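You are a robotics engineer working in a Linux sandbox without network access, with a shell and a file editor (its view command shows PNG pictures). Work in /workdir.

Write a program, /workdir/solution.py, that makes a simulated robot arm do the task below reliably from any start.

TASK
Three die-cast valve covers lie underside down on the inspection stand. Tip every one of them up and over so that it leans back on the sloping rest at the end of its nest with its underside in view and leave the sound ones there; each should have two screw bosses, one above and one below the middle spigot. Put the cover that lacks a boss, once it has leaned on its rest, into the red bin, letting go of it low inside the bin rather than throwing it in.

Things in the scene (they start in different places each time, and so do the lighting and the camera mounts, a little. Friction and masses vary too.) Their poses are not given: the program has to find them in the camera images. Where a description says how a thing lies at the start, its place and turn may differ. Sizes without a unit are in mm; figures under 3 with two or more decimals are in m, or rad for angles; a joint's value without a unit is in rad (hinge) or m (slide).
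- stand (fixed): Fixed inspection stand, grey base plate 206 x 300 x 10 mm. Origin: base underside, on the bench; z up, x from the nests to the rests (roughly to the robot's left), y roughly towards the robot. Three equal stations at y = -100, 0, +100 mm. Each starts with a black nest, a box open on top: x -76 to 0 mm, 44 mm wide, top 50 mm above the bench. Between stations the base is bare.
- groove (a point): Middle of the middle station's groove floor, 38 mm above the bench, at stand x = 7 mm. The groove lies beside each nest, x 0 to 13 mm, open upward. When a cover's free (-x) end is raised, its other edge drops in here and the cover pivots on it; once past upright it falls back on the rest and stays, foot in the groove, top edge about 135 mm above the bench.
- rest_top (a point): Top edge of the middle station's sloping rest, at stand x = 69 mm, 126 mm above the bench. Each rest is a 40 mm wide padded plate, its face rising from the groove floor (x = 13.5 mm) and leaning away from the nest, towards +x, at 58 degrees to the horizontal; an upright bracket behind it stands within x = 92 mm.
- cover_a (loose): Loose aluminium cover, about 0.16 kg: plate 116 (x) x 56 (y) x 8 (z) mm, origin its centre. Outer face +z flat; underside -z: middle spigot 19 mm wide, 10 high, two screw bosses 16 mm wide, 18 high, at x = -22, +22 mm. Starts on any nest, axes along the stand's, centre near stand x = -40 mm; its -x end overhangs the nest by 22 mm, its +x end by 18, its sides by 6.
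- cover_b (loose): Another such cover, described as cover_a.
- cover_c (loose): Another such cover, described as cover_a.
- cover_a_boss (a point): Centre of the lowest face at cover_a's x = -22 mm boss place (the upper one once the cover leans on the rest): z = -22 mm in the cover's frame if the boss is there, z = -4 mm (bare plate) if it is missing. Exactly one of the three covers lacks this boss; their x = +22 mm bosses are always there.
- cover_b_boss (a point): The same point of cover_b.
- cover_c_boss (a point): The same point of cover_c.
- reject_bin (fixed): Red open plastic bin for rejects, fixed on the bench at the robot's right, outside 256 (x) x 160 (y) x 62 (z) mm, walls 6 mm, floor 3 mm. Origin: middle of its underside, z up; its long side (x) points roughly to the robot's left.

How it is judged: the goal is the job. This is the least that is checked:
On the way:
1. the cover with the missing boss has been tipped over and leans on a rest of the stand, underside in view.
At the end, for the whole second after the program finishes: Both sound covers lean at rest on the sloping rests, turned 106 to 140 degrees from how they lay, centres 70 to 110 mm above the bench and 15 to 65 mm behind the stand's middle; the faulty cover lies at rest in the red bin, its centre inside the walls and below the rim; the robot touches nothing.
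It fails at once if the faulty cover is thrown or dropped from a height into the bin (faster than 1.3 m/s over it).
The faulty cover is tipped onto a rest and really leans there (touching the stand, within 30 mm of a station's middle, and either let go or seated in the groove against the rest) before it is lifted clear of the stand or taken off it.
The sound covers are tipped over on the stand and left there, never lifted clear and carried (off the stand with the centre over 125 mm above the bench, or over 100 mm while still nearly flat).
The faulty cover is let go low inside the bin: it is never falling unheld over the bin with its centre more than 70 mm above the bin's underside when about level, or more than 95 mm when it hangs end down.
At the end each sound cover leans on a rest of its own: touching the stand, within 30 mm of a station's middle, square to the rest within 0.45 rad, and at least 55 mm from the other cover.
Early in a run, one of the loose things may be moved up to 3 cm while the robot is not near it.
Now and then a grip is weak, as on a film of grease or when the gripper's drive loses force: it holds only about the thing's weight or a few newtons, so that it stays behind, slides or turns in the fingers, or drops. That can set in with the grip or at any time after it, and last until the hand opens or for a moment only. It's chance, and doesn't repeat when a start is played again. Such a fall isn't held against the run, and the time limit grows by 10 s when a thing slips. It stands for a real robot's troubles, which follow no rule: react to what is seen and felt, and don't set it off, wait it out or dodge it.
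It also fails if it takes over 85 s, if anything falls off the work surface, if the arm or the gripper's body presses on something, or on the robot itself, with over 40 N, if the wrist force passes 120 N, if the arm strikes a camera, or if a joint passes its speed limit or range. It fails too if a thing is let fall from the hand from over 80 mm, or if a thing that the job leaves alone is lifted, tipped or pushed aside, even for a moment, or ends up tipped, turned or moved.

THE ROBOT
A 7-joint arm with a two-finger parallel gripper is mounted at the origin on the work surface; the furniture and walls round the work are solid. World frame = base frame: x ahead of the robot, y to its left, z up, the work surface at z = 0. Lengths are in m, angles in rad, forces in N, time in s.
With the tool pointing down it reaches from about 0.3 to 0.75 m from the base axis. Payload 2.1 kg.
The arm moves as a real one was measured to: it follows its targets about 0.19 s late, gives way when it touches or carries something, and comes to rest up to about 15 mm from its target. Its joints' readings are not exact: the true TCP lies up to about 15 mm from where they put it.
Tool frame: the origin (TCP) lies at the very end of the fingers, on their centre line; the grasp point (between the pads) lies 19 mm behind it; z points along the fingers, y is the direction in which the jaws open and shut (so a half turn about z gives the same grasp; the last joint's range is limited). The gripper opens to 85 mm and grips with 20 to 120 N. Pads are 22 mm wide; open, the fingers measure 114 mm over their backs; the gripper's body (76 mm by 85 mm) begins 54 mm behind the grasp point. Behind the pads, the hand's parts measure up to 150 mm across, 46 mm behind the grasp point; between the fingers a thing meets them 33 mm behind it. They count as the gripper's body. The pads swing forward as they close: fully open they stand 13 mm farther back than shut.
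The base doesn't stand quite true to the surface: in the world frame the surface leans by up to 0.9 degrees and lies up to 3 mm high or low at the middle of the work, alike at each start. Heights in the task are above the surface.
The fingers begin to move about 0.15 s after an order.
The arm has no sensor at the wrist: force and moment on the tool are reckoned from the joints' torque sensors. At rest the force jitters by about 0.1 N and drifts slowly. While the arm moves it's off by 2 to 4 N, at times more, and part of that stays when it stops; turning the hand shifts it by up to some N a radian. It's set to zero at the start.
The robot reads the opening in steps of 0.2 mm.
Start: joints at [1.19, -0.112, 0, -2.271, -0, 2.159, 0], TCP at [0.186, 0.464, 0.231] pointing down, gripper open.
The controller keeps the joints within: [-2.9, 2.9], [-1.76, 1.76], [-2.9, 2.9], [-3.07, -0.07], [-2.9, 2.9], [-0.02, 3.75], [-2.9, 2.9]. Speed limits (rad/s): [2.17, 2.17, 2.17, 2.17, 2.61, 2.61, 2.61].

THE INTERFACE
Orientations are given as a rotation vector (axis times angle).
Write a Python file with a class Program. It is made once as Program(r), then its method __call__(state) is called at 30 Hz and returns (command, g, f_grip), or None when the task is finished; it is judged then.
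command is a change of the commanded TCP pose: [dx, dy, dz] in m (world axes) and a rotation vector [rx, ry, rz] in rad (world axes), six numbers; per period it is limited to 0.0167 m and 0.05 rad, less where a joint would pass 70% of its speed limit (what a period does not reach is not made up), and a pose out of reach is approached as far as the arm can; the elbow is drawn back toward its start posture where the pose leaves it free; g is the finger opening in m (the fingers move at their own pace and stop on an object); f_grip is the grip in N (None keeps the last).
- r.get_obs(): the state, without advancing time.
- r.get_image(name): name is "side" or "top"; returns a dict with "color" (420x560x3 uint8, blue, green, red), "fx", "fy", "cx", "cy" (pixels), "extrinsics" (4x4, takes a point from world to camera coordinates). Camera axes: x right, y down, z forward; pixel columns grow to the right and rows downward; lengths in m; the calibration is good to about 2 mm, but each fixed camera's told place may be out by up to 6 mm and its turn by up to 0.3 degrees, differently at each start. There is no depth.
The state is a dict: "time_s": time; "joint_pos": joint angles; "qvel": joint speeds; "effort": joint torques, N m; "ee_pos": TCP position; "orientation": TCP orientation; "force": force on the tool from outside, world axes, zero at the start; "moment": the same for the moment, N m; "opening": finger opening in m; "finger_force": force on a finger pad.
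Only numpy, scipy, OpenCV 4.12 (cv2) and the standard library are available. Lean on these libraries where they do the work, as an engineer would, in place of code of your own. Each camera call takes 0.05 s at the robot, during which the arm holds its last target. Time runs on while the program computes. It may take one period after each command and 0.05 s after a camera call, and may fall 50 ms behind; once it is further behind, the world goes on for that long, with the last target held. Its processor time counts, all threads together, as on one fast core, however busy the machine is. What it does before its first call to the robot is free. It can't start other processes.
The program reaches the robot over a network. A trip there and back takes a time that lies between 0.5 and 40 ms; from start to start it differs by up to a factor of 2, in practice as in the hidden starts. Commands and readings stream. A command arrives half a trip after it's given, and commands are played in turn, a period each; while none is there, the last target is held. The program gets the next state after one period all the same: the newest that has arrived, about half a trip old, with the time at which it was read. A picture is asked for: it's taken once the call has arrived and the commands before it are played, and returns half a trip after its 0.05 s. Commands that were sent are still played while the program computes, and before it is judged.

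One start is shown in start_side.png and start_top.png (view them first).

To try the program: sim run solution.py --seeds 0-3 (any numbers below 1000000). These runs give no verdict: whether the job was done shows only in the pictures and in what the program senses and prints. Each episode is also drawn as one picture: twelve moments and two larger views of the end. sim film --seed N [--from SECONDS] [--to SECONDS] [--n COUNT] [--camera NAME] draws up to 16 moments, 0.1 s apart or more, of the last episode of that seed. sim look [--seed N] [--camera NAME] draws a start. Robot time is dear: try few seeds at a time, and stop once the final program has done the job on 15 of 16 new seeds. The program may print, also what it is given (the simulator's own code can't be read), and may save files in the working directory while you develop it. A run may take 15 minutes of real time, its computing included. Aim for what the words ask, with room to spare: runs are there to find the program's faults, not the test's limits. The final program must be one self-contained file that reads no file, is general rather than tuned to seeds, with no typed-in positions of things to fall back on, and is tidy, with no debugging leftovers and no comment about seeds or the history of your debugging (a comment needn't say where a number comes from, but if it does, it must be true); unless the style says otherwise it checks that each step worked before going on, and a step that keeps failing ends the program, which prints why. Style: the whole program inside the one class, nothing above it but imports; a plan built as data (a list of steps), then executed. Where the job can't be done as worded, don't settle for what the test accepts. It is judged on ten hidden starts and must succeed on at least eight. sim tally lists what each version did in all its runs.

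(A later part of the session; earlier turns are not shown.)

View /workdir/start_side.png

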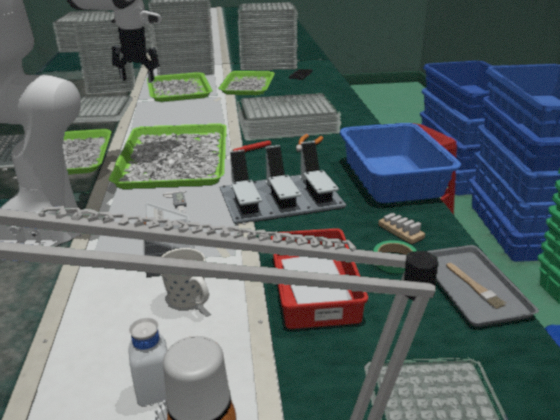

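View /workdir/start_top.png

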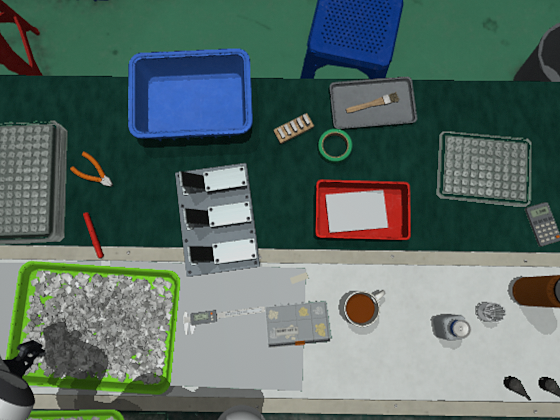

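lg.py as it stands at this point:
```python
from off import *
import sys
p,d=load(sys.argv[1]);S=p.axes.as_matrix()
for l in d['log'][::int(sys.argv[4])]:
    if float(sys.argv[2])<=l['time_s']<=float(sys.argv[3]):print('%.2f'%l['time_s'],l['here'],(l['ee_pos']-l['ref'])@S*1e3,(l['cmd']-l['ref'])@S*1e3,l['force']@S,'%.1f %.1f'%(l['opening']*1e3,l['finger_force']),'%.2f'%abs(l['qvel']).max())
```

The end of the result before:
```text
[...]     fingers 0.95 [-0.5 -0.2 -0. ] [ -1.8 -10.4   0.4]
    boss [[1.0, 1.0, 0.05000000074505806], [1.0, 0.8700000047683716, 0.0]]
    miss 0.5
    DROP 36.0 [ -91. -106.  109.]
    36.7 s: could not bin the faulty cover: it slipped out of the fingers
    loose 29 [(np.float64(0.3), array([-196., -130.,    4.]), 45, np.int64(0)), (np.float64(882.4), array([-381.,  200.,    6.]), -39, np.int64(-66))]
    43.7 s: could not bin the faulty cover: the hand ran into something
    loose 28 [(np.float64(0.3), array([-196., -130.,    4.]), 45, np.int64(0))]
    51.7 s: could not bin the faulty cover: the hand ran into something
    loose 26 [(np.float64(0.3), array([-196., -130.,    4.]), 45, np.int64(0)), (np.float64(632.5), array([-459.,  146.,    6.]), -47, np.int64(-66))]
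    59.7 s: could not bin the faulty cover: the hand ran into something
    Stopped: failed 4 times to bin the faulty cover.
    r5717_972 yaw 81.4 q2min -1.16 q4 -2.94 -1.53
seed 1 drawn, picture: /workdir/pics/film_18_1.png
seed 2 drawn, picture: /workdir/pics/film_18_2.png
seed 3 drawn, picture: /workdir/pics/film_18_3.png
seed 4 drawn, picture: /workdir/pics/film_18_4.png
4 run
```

```bash
cd /workdir; python3 lg.py d/r5435_552.pkl 42 57 5; echo; python3 lg.py d/r5717_972.pkl 40 44.5 4;echo;  python3 lg.py d/r5566_1598.pkl 43 48 4; sim film --seed 4 --from 36 --to 44 --n 8 --camera top
```

View /workdir/pics/film_18_4.png

```text
42.11 [-154.    -6.7   71.2] [-3.5  1.  23.4] [38.   2.8 -2.9] [-2.   0.3 -4.5] 79.9 0.0 0.48
42.27 [-154.1   -4.1   41.4] [-3.6  3.6 -6.4] [39.8  0.9  2.7] [-1.6  1.5 -4.8] 79.9 0.0 0.23
42.44 [-152.9   -5.8   38. ] [-2.4  1.9 -9.8] [40.4  0.4  7.4] [ 0.3  0.7 -3.7] 79.9 0.0 0.17
42.61 [-152.3  -11.5   43.9] [-1.8 -3.8 -3.9] [40.9  3.3  7.2] [ 0.2 -0.2 -3.1] 79.9 0.0 0.15
42.77 [-151.1  -13.6   47.7] [-0.6 -5.9 -0.2] [40.8  6.   6.2] [ 0.5  0.6 -2.7] 79.9 0.0 0.13
42.94 [-151.   -13.    47.2] [-0.5 -5.3 -0.6] [40.9  7.8  6.4] [-0.1  1.  -3.1] 79.9 0.0 0.12
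43.11 [-151.1  -11.5   46. ] [-0.6 -3.8 -1.8] [41.1  8.8  7.4] [-0.2  0.3 -3.2] 79.9 0.0 0.11
43.27 [-151.1  -10.1   46.2] [-0.8 -2.4  0. ] [41.4  9.2  7.2] [ 0.   0.5 -1.7] 79.9 0.0 0.10
43.44 [-150.5   -9.3   47. ] [-1.  -1.6  9.2] [41.3  9.3  7.2] [-0.5  0.5 -1.9] 79.9 0.0 0.11
43.61 [-148.9   -8.    43.9] [-0.3 -0.3 14.3] [40.6  9.1  7.1] [-0.6  1.  -1.8] 79.9 0.0 0.13
43.77 [-147.4   -5.7   39.1] [ 0.3  2.  17.8] [39.7  7.9  7. ] [-0.2  2.  -2.1] 79.9 0.0 0.12
43.94 [-147.    -5.2   32.2] [-0.1  2.5 19.2] [39.4  7.1  7. ] [ 0.1  1.4 -1.4] 79.9 0.0 0.11
44.11 [-146.7   -4.7   23.4] [-0.7  3.  18.7] [39.2  6.2  7. ] [ 0.2  1.6 -1.7] 79.9 0.0 0.11
44.27 [-145.8   -4.1   14.6] [-0.7  3.6 18.2] [39.   5.1  7. ] [ 0.1  1.  -1.7] 79.9 0.0 0.11
44.44 [-145.    -3.7    6.4] [-0.2  4.  13.3] [38.7  4.   6.9] [-0.6  1.7 -1.4] 79.9 0.0 0.11
44.61 [-144.4   -3.4   -0.2] [0.3 4.3 6.6] [38.8  2.7  3.8] [ 0.1  2.1 -2.4] 79.9 0.0 0.07
44.77 [-144.6   -4.6   -1.9] [0.1 3.1 5. ] [38.8  1.9  2.6] [0.7 4.3 1.8] 79.9 2.2 0.07
44.94 [-144.6   -4.6   -2. ] [0.1 3.1 4.9] [38.7  0.8  0.9] [0.8 5.6 3.5] 79.9 2.9 0.06
45.11 [-144.7   -4.6   -2. ] [0.1 3.1 4.9] [38.7 -0.3 -0.8] [0.7 6.6 4.8] 79.9 3.6 0.05
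45.27 [-144.6   -4.6   -2. ] [0.2 3.1 4.8] [38.6 -1.3 -2.5] [0.9 7.3 5.9] 79.9 4.2 0.05
45.44 [-144.7   -4.7   -2.1] [0.1 3.  4.8] [38.6 -2.4 -4.1] [1.  7.8 6.7] 79.9 4.7 0.05
45.61 [-144.6   -4.7   -2.1] [0.2 3.  4.8] [38.5 -3.4 -5.8] [1.1 9.1 8.1] 79.9 5.3 0.05
45.77 [-144.7   -4.8   -2.1] [0.1 2.9 4.8] [38.5 -4.4 -7.5] [ 1.2 10.   9.3] 79.9 6.0 0.04
45.94 [-144.6   -4.8   -2.2] [0.1 2.9 4.7] [38.4 -5.4 -9.1] [ 1.4 10.8 10.4] 79.9 6.5 0.04
46.11 [-144.7   -4.8   -2.2] [0.1 2.9 4.7] [ 38.5  -6.4 -10.7] [ 1.4 11.5 11.1] 79.9 6.9 0.04
46.27 [-144.7   -4.9   -2.2] [0.1 2.8 4.7] [ 38.4  -7.4 -12.4] [ 1.4 12.2 11.7] 79.9 7.2 0.04
46.44 [-144.7   -5.    -2.2] [0.  2.7 4.7] [ 38.4  -8.3 -14. ] [ 1.4 12.8 12.1] 79.9 7.4 0.03
46.61 [-144.7   -5.    -2.2] [0.  2.7 4.7] [ 38.4  -9.2 -15.6] [ 1.4 13.3 12.7] 79.9 7.7 0.03
46.77 [-144.7   -5.    -2.2] [0.  2.7 4.7] [ 38.4  -9.9 -16.7] [ 1.5 14.3 13.9] 79.9 8.2 0.03
46.94 [-145.7  -15.3    2.9] [-1.  -7.6  9.8] [ 39.   -5.  -20.7] [ 0.7  5.4 18.1] 57.9 10.4 0.09
47.11 [-145.9  -17.1    3.9] [-1.2 -9.4 10.8] [ 39.3  -1.9 -23.8] [ 1.1  8.3 19.6] 54.5 72.8 0.03
47.27 [-145.9  -17.1    3.8] [-1.2 -9.4 10.7] [ 39.6   0.4 -26.4] [ 1.   7.8 20.8] 54.5 73.2 0.03
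47.44 [-145.9  -17.1    3.8] [ 0.6 -0.1 -6.7] [ 39.2  -3.1 -22.4] [ 0.8  7.7 21.6] 54.5 73.6 0.02
47.61 [-146.   -17.3    4.1] [  3.1  -1.  -31.8] [ 39.   -3.  -20.9] [ 1.   7.7 12.2] 54.5 70.4 0.02
47.77 [-146.4  -17.9    5.1] [  3.4  -1.8 -69.1] [ 38.2  -2.4 -11. ] [-0.   1.7 -5.1] 54.3 63.2 0.05
47.94 [-150.1  -24.6   21.6] [ -0.3  -8.5 -94.1] [39.1  0.9  0.8] [ 1.2 -0.1 -6.8] 54.3 63.3 0.46
48.11 [-151.2  -29.3   70.5] [ -1.3 -13.2 -79.4] [39.6  4.   2.1] [-1.1  1.4 -4.3] 54.3 63.3 0.72
48.27 [-150.2  -28.8  125.5] [ -0.4 -12.7 -42.8] [39.3  5.1 -2.8] [-1.2 -0.8 -2.3] 54.3 63.3 0.54
48.44 [-149.  -25.  156.] [  0.8  -8.9 -14. ] [38.7  5.5 -3.9] [ 1.2  0.2 -1. ] 54.3 63.3 0.19
48.61 [-149.1  -22.8  159.9] [  0.7  -6.7 -10.1] [38.5  6.5 -1.5] [ 1.5  0.4 -2.8] 54.3 63.3 0.03
48.77 [-149.5  -20.4  158.7] [ 0.1 -1.7 -6.2] [38.6  6.2  0.4] [ 0.9  0.8 -2.3] 54.3 63.3 0.02
48.94 [-149.8  -20.   158.3] [15.2  2.7 -0.8] [38.8  5.9  0.5] [ 1.2  0.5 -1.8] 54.3 63.3 0.05
49.11 [-154.   -18.4  153.9] [47.5  7.1 -5.2] [36.5  3.1 -0.4] [ 2.2 -0.  -3.4] 54.3 63.3 0.09
49.27 [-180.9  -21.1  151.3] [66.5  7.9 -7.9] [32.6  2.8  1.3] [ 0.7  1.4 -3.1] 54.3 63.3 0.29
49.44 [-229.   -24.8  153. ] [68.1  8.  -6.1] [33.   2.6  1.4] [-0.7 -0.4 -1.8] 54.3 63.3 0.50
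49.61 [-281.6  -27.   155.4] [62.7  9.4 -3.7] [33.6  1.5  0.8] [-0.2  0.3 -3. ] 54.3 63.3 0.59
49.77 [-329.5  -30.4  155.7] [53.5  8.9 -3.4] [32.9  0.9  1.1] [-0.7  0.5 -2.9] 54.3 63.3 0.64
49.94 [-370.6  -34.7  154.8] [37.8  6.6 -4.4] [32.5  0.9  1.8] [ 0.1 -0.2 -3.9] 54.3 63.3 0.64
50.11 [-402.2  -38.6  153.7] [15.   3.4 -5.5] [33.4  1.2  2.8] [-2.1  1.3 -3.3] 54.3 63.3 0.49
50.27 [-419.1  -41.8  152.5] [-1.9  0.2 -6.7] [35.3  1.7  5.4] [-1.4  0.8 -4.4] 54.3 63.3 0.22
50.44 [-421.5  -44.1  152.8] [-4.3 -2.1 -4.6] [37.5  3.1  4.7] [-1.   0.8 -4.3] 54.3 63.3 0.03
50.61 [-419.2  -45.9  153.5] [-2.  -4.   5.3] [37.4  4.6  4.7] [-1.2  0.4 -3.6] 54.3 63.3 0.02
50.77 [-418.   -45.5  149.9] [-0.8 -3.5 10.9] [37.2  5.4  4.7] [-0.3  0.1 -3. ] 54.3 63.3 0.05
50.94 [-417.4  -41.8  141.5] [-0.2  0.1 11.7] [37.1  4.3  4.7] [-1.3  1.1 -3.5] 54.3 63.3 0.06
51.11 [-417.8  -41.   132. ] [-0.6  0.9 11.3] [37.3  3.8  4.7] [-0.9  0.1 -2. ] 54.3 63.3 0.17
51.27 [-417.6  -41.8  122.4] [-0.4  0.2 10.9] [37.3  4.   4.7] [-1.4  0.3 -3.5] 54.3 63.3 0.14
51.44 [-417.   -41.8  113.2] [ 0.2  0.1 10.9] [37.1  3.9  4.7] [ 0.2  0.8 -3.7] 54.3 63.3 0.12
51.61 [-417.1  -41.6  104.3] [ 0.1  0.4 11.1] [37.1  3.8  4.7] [-0.2  0.7 -5. ] 54.3 63.3 0.12
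51.77 [-417.3  -41.4   95.2] [-0.1  0.5 11.2] [37.2  3.6  4.7] [-0.3  1.  -4. ] 54.3 63.3 0.11
51.94 [-417.2  -41.5   86.1] [-0.   0.5 11.3] [37.2  3.5  4.7] [-1.2  0.9 -3.9] 54.3 63.3 0.11
52.11 [-417.1  -41.5   77. ] [ 0.1  0.4 11.3] [37.1  3.4  4.7] [-0.5  0.4 -3.5] 54.3 63.3 0.11
52.27 [-417.1  -41.6   67.9] [ 0.1  0.4 11.4] [37.1  3.3  4.7] [ 0.3  0.1 -4.5] 54.3 63.3 0.10
52.44 [-417.2  -41.5   58.8] [-0.1  0.4 11.5] [37.2  3.2  4.7] [ 0.2  0.9 -2.9] 54.3 63.3 0.10
52.61 [-417.3  -41.5   49.7] [-0.1  0.4 11.5] [37.2  3.1  4.7] [ 0.   2.3 -3.1] 54.3 63.3 0.09
52.77 [-417.2  -41.6   40.6] [ 0.   0.4 11.6] [37.2  3.   4.7] [-2.2  0.8 -2.6] 54.3 63.3 0.09
52.94 [-417.2  -41.4   31.5] [ 0.   0.6 11.6] [37.2  2.8  4.7] [-1.4  1.  -2.5] 54.3 63.3 0.09
53.11 [-417.   -41.1   22.3] [ 0.2  0.9 11.6] [37.1  2.5  4.7] [-1.5  0.7 -3.4] 54.3 63.3 0.09
53.27 [-416.7  -40.6   13.1] [ 0.5  1.3 11.6] [36.8  2.1  4.7] [-0.6  0.5 -3.1] 54.3 63.3 0.09
53.44 [-416.8  -41.     8.4] [-0.1 -0.2 -3.9] [37.   2.6  4.6] [1.9 4.1 7.3] 54.3 71.6 0.01
53.61 [-417.   -41.     8.7] [ -0.3  -0.3 -26.3] [37.1  2.6  5.2] [ 0.6  2.4 -2.3] 54.3 64.5 0.01
53.77 [-418.5  -43.2   14.4] [ -1.9  -2.4 -57.9] [37.9  3.6 11.4] [-1.2  1.4 -5.7] 54.3 63.3 0.13
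53.94 [-420.8  -47.    43.1] [ -4.1  -6.2 -71. ] [39.1  5.6 15.9] [ 0.2  0.  -5.3] 54.3 63.3 0.46
54.11 [-420.5  -47.6   93.7] [ -3.8  -6.8 -55.6] [39.4  6.5 14.1] [-2.7 -0.1 -2.7] 54.3 63.3 0.55
54.27 [-419.3  -46.   141.5] [ -2.6  -5.2 -26.8] [39.2  6.5 10.5] [-2.   0.1 -1.1] 54.3 63.3 0.38
54.44 [-417.8  -43.5  167.4] [-1.2 -2.8 -2.6] [38.9  6.2  9. ] [-0.3  0.6 -1.3] 54.3 63.3 0.15
54.61 [-417.2  -42.4  171.4] [-0.6 -1.6  1.4] [38.9  6.2  8.7] [-0.7  0.1 -2.7] 54.3 63.3 0.04
54.77 [-416.7  -41.2  170.2] [ 0.1  0.1 -0.3] [38.7  5.9  9. ] [-0.7  0.4 -2.5] 54.3 63.3 0.01
54.94 [-416.6  -41.   169.8] [ 0.6  1.  -1. ] [38.6  5.7  9.3] [-1.3  0.4 -2.5] 54.3 63.3 0.01
55.11 [-416.4  -41.   169.9] [0.8 1.  6.4] [38.3  5.2  9.2] [-0.9  0.4 -2.6] 54.3 63.3 0.01
55.27 [-416.1  -40.6  167.8] [ 1.1  1.4 13.5] [37.9  4.7  9.2] [-0.9  0.3 -1.7] 54.3 63.3 0.04
55.44 [-415.2  -38.9  159.9] [ 2.   3.1 14.8] [37.1  3.5  9.2] [-0.7  1.7 -2.7] 54.3 63.3 0.08
55.61 [-414.5  -37.3  150.3] [ 2.7  4.6 14.4] [36.2  1.8  9.2] [-1.4  2.2 -2. ] 54.3 63.3 0.09
55.77 [-415.9  -39.5  141.6] [ 1.3  2.4 14.8] [36.3  1.8  9.2] [-1.6  1.9 -1. ] 54.3 63.3 0.13
55.94 [-417.2  -41.5  132.9] [-0.   0.4 15.3] [36.7  2.3  9.2] [-0.7  1.3 -2.2] 54.3 63.3 0.10
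56.11 [-417.9  -42.6  124.1] [-0.7 -0.6 15.6] [37.1  2.8  9.2] [-2.1  0.7 -2.6] 54.3 63.3 0.11
56.27 [-417.9  -42.6  114.8] [-0.7 -0.6 15.5] [37.3  3.   9.2] [-2.2  0.3 -4.8] 54.3 63.3 0.12
56.44 [-417.7  -42.2  105.7] [-0.5 -0.2 15.5] [37.4  2.9  9.2] [-2.4 -0.5 -4.9] 54.3 63.3 0.11
56.61 [-417.5  -42.    96.7] [-0.3 -0.1 15.7] [37.4  2.9  9.2] [-1.2 -1.1 -3.6] 54.3 63.3 0.11
56.77 [-417.4  -41.9   87.6] [-0.2  0.  15.8] [37.4  2.9  9.2] [-1.  -0.5 -2.7] 54.3 63.3 0.11
56.94 [-417.4  -41.9   78.5] [-0.2  0.1 15.9] [37.4  2.8  9.2] [-2.6 -0.8 -3.3] 54.3 63.3 0.10

40.10 [-315.5  191.4  235.7] [-10.3  42.4   9.5] [18.7 -9.8  2.3] [-0.5 -0.6 -1.5] 0.0 0.0 0.47
40.23 [-305.5  171.   233.2] [-9.4 45.3 11.3] [ 17.5 -10.3   1.5] [ 0.3 -2.5 -0.6] 0.0 0.0 0.57
40.37 [-295.3  148.8  228.8] [-9.  48.3 11.5] [ 16.5 -11.2   1.3] [-0.6 -1.7 -1. ] 0.0 0.0 0.69
40.50 [-284.6  125.9  223.3] [-8.5 51.8 10.9] [ 15.5 -12.7   1.3] [-1.3 -1.5 -1. ] 0.0 0.0 0.89
40.63 [-273.4  102.9  219.6] [-7.9 55.9 12.1] [ 14.4 -15.1   0.6] [ 1.4 -2.3 -1.6] 0.0 0.0 1.18
40.77 [-268.7   73.7  223. ] [-13.8  53.8  20.5] [ 16.4 -15.3  -3.5] [-1.1 -2.2 -1.1] 0.0 0.0 1.12
40.90 [-258.5   41.7  223.5] [-13.8  48.2  25.8] [ 16.4 -14.1  -7. ] [ 0.1 -3.8  0.5] 0.0 0.0 0.92
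41.03 [-244.4   16.2  212.3] [-9.5 47.9 19.2] [ 14.6 -15.4  -5.7] [ 1.  -2.1  0.3] 0.0 0.0 0.80
41.17 [-236.9   -6.5  197.6] [-11.1  48.5   8.8] [ 15.3 -17.6  -2.2] [ 0.6 -1.8 -1.5] 0.0 0.0 0.66
41.30 [-231.4  -30.3  189.1] [-13.8  45.7   4.2] [ 16.9 -18.9  -0.6] [ 0.3 -3.1 -2. ] 0.0 0.0 0.56
41.43 [-222.2  -54.6  186.8] [-11.6  39.5   5.1] [ 16.8 -19.   -1.2] [-0.8 -2.6 -2. ] 0.0 0.0 0.51
41.57 [-213.4  -75.5  185.2] [-8.5 33.3  6.2] [ 16.3 -19.3  -2.1] [-0.1 -3.7  0.2] 0.0 0.0 0.46
41.70 [-206.5  -92.5  181.6] [-5.9 27.4  4.6] [ 16.  -19.8  -2. ] [-0.3 -3.5 -0.5] 0.0 0.0 0.39
41.83 [-202.  -106.3  177.2] [-4.3 20.8  1.6] [ 16.2 -20.2  -1.2] [ 0.8 -5.4 -0.8] 0.0 0.0 0.34
41.97 [-199.8 -116.8  174. ] [-3.3 13.4 -1. ] [ 16.7 -20.3  -0.5] [ 0.2 -2.7  1.3] 0.0 0.0 0.29
42.10 [-198.8 -123.7  172.7] [-2.3  6.7 -2.3] [ 17.5 -21.    0.2] [ 1.1 -1.9  1.4] 0.0 0.0 0.26
42.23 [-198.5 -127.   172.8] [-2.1  3.3 -2.2] [ 18.2 -21.3   0.8] [ 0.7 -2.3  1.6] 0.0 0.0 0.23
42.37 [-198.9 -129.2  172.9] [-2.4  1.1  2.5] [ 18.6 -20.7   1. ] [ 0.2 -2.4  2.2] 0.0 0.0 0.21
42.50 [-199.1 -130.7  171.3] [-2.6 -0.4 20.4] [ 18.9 -20.2   1.7] [ 0.3 -3.1  2.6] 4.8 0.0 0.22
42.63 [-198.3 -132.4  165.6] [-1.8 -2.1 44.7] [ 18.7 -19.4  -1. ] [-0.8 -4.   3.2] 24.5 0.0 0.26
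42.77 [-197.6 -133.4  147.9] [-1.2 -3.  59.9] [ 18.6 -18.7  -4.8] [ 0.1 -6.   1.5] 44.4 0.0 0.43
42.90 [-197.8 -132.2  114.7] [-1.4 -1.9 54.7] [ 18.8 -19.   -5.4] [ 1.1 -4.1  1.4] 64.1 0.0 0.51
43.03 [-198.2 -130.3   76.6] [-1.7  0.1 32.5] [ 19.  -19.7  -3.2] [ 1.3 -4.6 -0.4] 79.7 0.0 0.42
43.17 [-197.7 -131.1   58. ] [-1.3 -0.7 16. ] [ 19.1 -19.4  -5.6] [-0.1 -2.2  8.4] 80.2 3.8 0.12
43.30 [-197.8 -131.3   57.7] [-1.3 -0.9 15.7] [ 19.5 -19.1 -12.7] [ 1.2 -0.7 14.2] 80.2 7.7 0.15
43.43 [-197.8 -131.4   57.6] [-1.3 -1.  15.6] [ 19.9 -18.8 -17. ] [ 1.4  0.5 17.7] 80.2 9.4 0.15
43.57 [-197.9 -131.4   57.4] [-1.4 -1.  15.4] [ 20.3 -18.5 -21.3] [ 1.3  0.8 20.1] 80.2 10.5 0.12
43.70 [-197.9 -131.4   57.2] [ 0.1  0.  -2.6] [ 19.9 -18.8 -17.2] [ 1.4  1.8 22.3] 80.2 11.6 0.11
43.83 [-197.9 -131.6   57.9] [ -0.   -0.1 -20.6] [ 20.  -18.7 -17.5] [ 1.6 -0.  12.4] 80.2 6.6 0.10
43.97 [-198.1 -131.7   58.7] [ -0.2  -0.2 -50.7] [ 20.  -18.6 -13.7] [ 1.5 -2.3  2.1] 79.9 1.7 0.09
44.10 [-199.1 -133.7   63.8] [ -1.2  -2.3 -78. ] [ 20.5 -17.7  -3.6] [ 1.3 -4.6 -4.4] 79.9 0.0 0.14
44.23 [-199.8 -137.9   88.7] [ -1.9  -6.4 -75.7] [ 20.9 -15.7   2.6] [ 2.  -4.  -4.9] 79.9 0.0 0.50
44.37 [-198.2 -139.   130.1] [ -0.4  -7.5 -39.9] [ 20.4 -14.4   0.7] [ 1.9 -4.2  0.9] 79.9 0.0 0.52
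44.50 [-197.5 -137.7  162.3] [ 0.4 -6.2 -7.7] [ 20.1 -13.6  -3.7] [ 1.1 -3.4  1.9] 79.9 0.0 0.25

43.00 [-233.2  -25.4  170.2] [-4.9  2.2 -4.8] [ 30.7 -32.5   5.4] [ 2.1 -0.2 -1.2] 0.0 0.0 0.26
43.13 [-232.4  -26.7  170.3] [-4.2  0.9 -4.7] [ 31.7 -32.3   6.7] [ 2.2  0.1 -1.1] 0.0 0.0 0.26
43.27 [-230.8  -27.5  171.9] [-2.5  0.   5.2] [ 31.3 -32.    6.4] [ 2.8 -0.1 -1.4] 0.0 0.0 0.24
43.40 [-229.9  -28.8  172.8] [-1.7 -1.2 28.7] [ 31.1 -31.5   5.3] [ 2.5 -0.3 -0.7] 9.6 0.0 0.26
43.53 [-229.5  -30.1  165.2] [-1.2 -2.6 52.6] [ 31.1 -30.8   1.6] [ 1.7 -2.5  0.5] 29.5 0.0 0.33
43.67 [-229.2  -28.3  143.3] [-1.  -0.7 63.1] [ 31.  -31.4  -1.8] [ 0.9 -2.3 -0. ] 49.5 0.0 0.50
43.80 [-229.9  -25.5  109. ] [-1.6  2.1 54.3] [ 31.4 -32.6  -2.4] [ 1.5 -3.8  0.8] 68.9 0.0 0.52
43.93 [-230.   -23.9   72.7] [-1.7  3.7 30.2] [ 31.6 -33.5  -0.6] [ 1.1 -0.2 -0.3] 79.9 0.0 0.42
44.07 [-230.1  -22.8   45.9] [-1.8  4.8  3.9] [ 32.  -34.9   2. ] [ 2.5 -1.8 -1.1] 79.9 0.0 0.25
44.20 [-230.1  -22.2   35.6] [-1.9  5.4 -6.4] [ 32.6 -36.6   5.5] [ 2.  -2.1 -0.1] 79.9 0.0 0.17
44.33 [-230.3  -25.9   37.2] [-2.1  1.7 -4.8] [ 33.2 -36.1   6.5] [ 1.9 -2.  -0.7] 79.9 0.0 0.14
44.47 [-229.6  -30.2   40.6] [-1.4 -2.7 -1.4] [ 33.4 -34.    5.9] [ 2.5 -1.8  0.5] 79.9 0.0 0.12
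44.60 [-228.8  -31.    42.1] [-0.5 -3.5  0.1] [ 33.3 -32.8   5.4] [ 1.8 -1.9 -1.5] 79.9 0.0 0.11
44.73 [-228.6  -30.6   41.7] [-0.4 -3.1 -0.3] [ 33.4 -32.    5.5] [ 1.6 -1.9 -2. ] 79.9 0.0 0.11
44.87 [-228.6  -29.9   40.8] [-0.4 -2.4  5.5] [ 33.5 -31.8   5.4] [ 1.1 -2.  -1.6] 79.9 0.0 0.10
45.00 [-228.   -29.3   39.6] [ 0.2 -1.8 10.9] [ 33.2 -31.6   5.4] [ 1.  -2.5 -1. ] 79.9 0.0 0.13
45.13 [-227.5  -28.8   37.5] [ 0.8 -1.3 15.5] [ 32.9 -31.5   5.4] [ 0.7 -1.9 -0.8] 79.9 0.0 0.13
45.27 [-227.4  -27.7   33.3] [ 0.8 -0.1 18. ] [ 32.7 -31.9   5.4] [ 1.4 -1.6  0.1] 79.9 0.0 0.11
45.40 [-227.5  -26.9   27.2] [ 0.8  0.7 18.5] [ 32.6 -32.3   5.4] [ 1.6 -3.9  0.2] 79.9 0.0 0.11
45.53 [-227.4  -26.5   20.2] [ 0.8  1.1 18.2] [ 32.4 -32.6   5.4] [ 1.9 -2.7 -0.8] 79.9 0.0 0.10
45.67 [-227.3  -26.    13. ] [ 0.9  1.5 17.7] [ 32.2 -33.1   5.4] [ 1.3 -1.9 -0.4] 79.9 0.0 0.10
45.80 [-227.3  -25.5    6.2] [ 0.9  2.1 17.5] [ 32.  -33.7   5.4] [ 0.4 -2.2 -0.7] 79.9 0.0 0.10
45.93 [-227.4  -24.9   -0.4] [ 0.9  2.7 12.6] [ 31.8 -34.4   5.4] [ 2.2 -1.2  0.7] 79.9 0.0 0.09
46.07 [-227.6  -25.3   -2. ] [-0.1 -0.1 -2. ] [ 32.2 -33.4   5.4] [2.2 2.3 5. ] 79.9 2.6 0.06
46.20 [-228.   -25.7   -1.4] [-0.5 -0.5 -6.4] [ 32.4 -33.3   5.3] [ 1.4  0.1 -0.7] 79.9 0.0 0.07
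46.33 [-228.4  -26.4    0.2] [-0.9 -1.1 -5.8] [ 32.7 -32.8   6.7] [ 1.5 -0.   0.2] 79.9 0.0 0.06
46.47 [-228.7  -28.     3.5] [-1.1 -2.8 -2.5] [ 33.1 -31.6   7.6] [ 2.  -0.6  0.2] 79.9 0.0 0.05
46.60 [-228.8  -29.4    6.2] [-1.3 -4.2  0.2] [ 33.5 -30.    6.7] [ 0.9 -0.3 -0.4] 79.9 0.0 0.05
46.73 [-228.8  -29.7    6.9] [-1.3 -4.5  0.9] [ 33.9 -28.6   6.2] [ 0.8 -0.5 -0.5] 79.9 0.0 0.05
46.87 [-228.8  -29.5    6.5] [-1.3 -4.2  0.5] [ 34.2 -27.5   6.1] [ 1.  -0.9 -0.5] 79.9 0.0 0.05
47.00 [-228.7  -29.2    6.2] [-1.2 -4.   0.2] [ 34.5 -26.5   6.2] [ 1.  -0.9 -0.1] 79.9 0.0 0.04
47.13 [-228.5  -28.7    5.7] [-1.  -3.5 -0.3] [ 34.8 -25.6   6.4] [ 1.  -0.8  0. ] 79.9 0.0 0.04
47.27 [-228.3  -28.2    5.3] [-0.8 -3.  -0.7] [ 35.  -24.9   6.7] [ 1.  -0.9 -0.5] 79.9 0.0 0.04
47.40 [-228.2  -27.9    4.9] [-0.7 -2.6 -1. ] [ 35.1 -24.3   7.1] [ 0.8 -0.8 -0.5] 79.9 0.0 0.04
47.53 [-228.1  -27.4    4.9] [-0.6 -2.2 -1.1] [ 35.3 -23.8   7.5] [ 0.6 -0.7 -0.1] 79.9 0.0 0.03
47.67 [-227.9  -27.     5.1] [-0.4 -1.8 -0.8] [ 35.3 -23.6   7.5] [ 0.3 -1.1 -0.3] 79.9 0.0 0.03
47.80 [-227.9  -26.7    5.5] [-0.4 -1.5 -0.5] [ 35.3 -23.4   7.5] [ 0.6 -1.5 -0.1] 71.0 0.0 0.03
47.93 [-227.8  -27.1    7.5] [-0.3 -1.8  1.5] [ 35.4 -22.9   6.7] [ 0.5 -3.2 -0.4] 53.6 65.6 0.10
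picture: /workdir/pics/part_0_4.png
```

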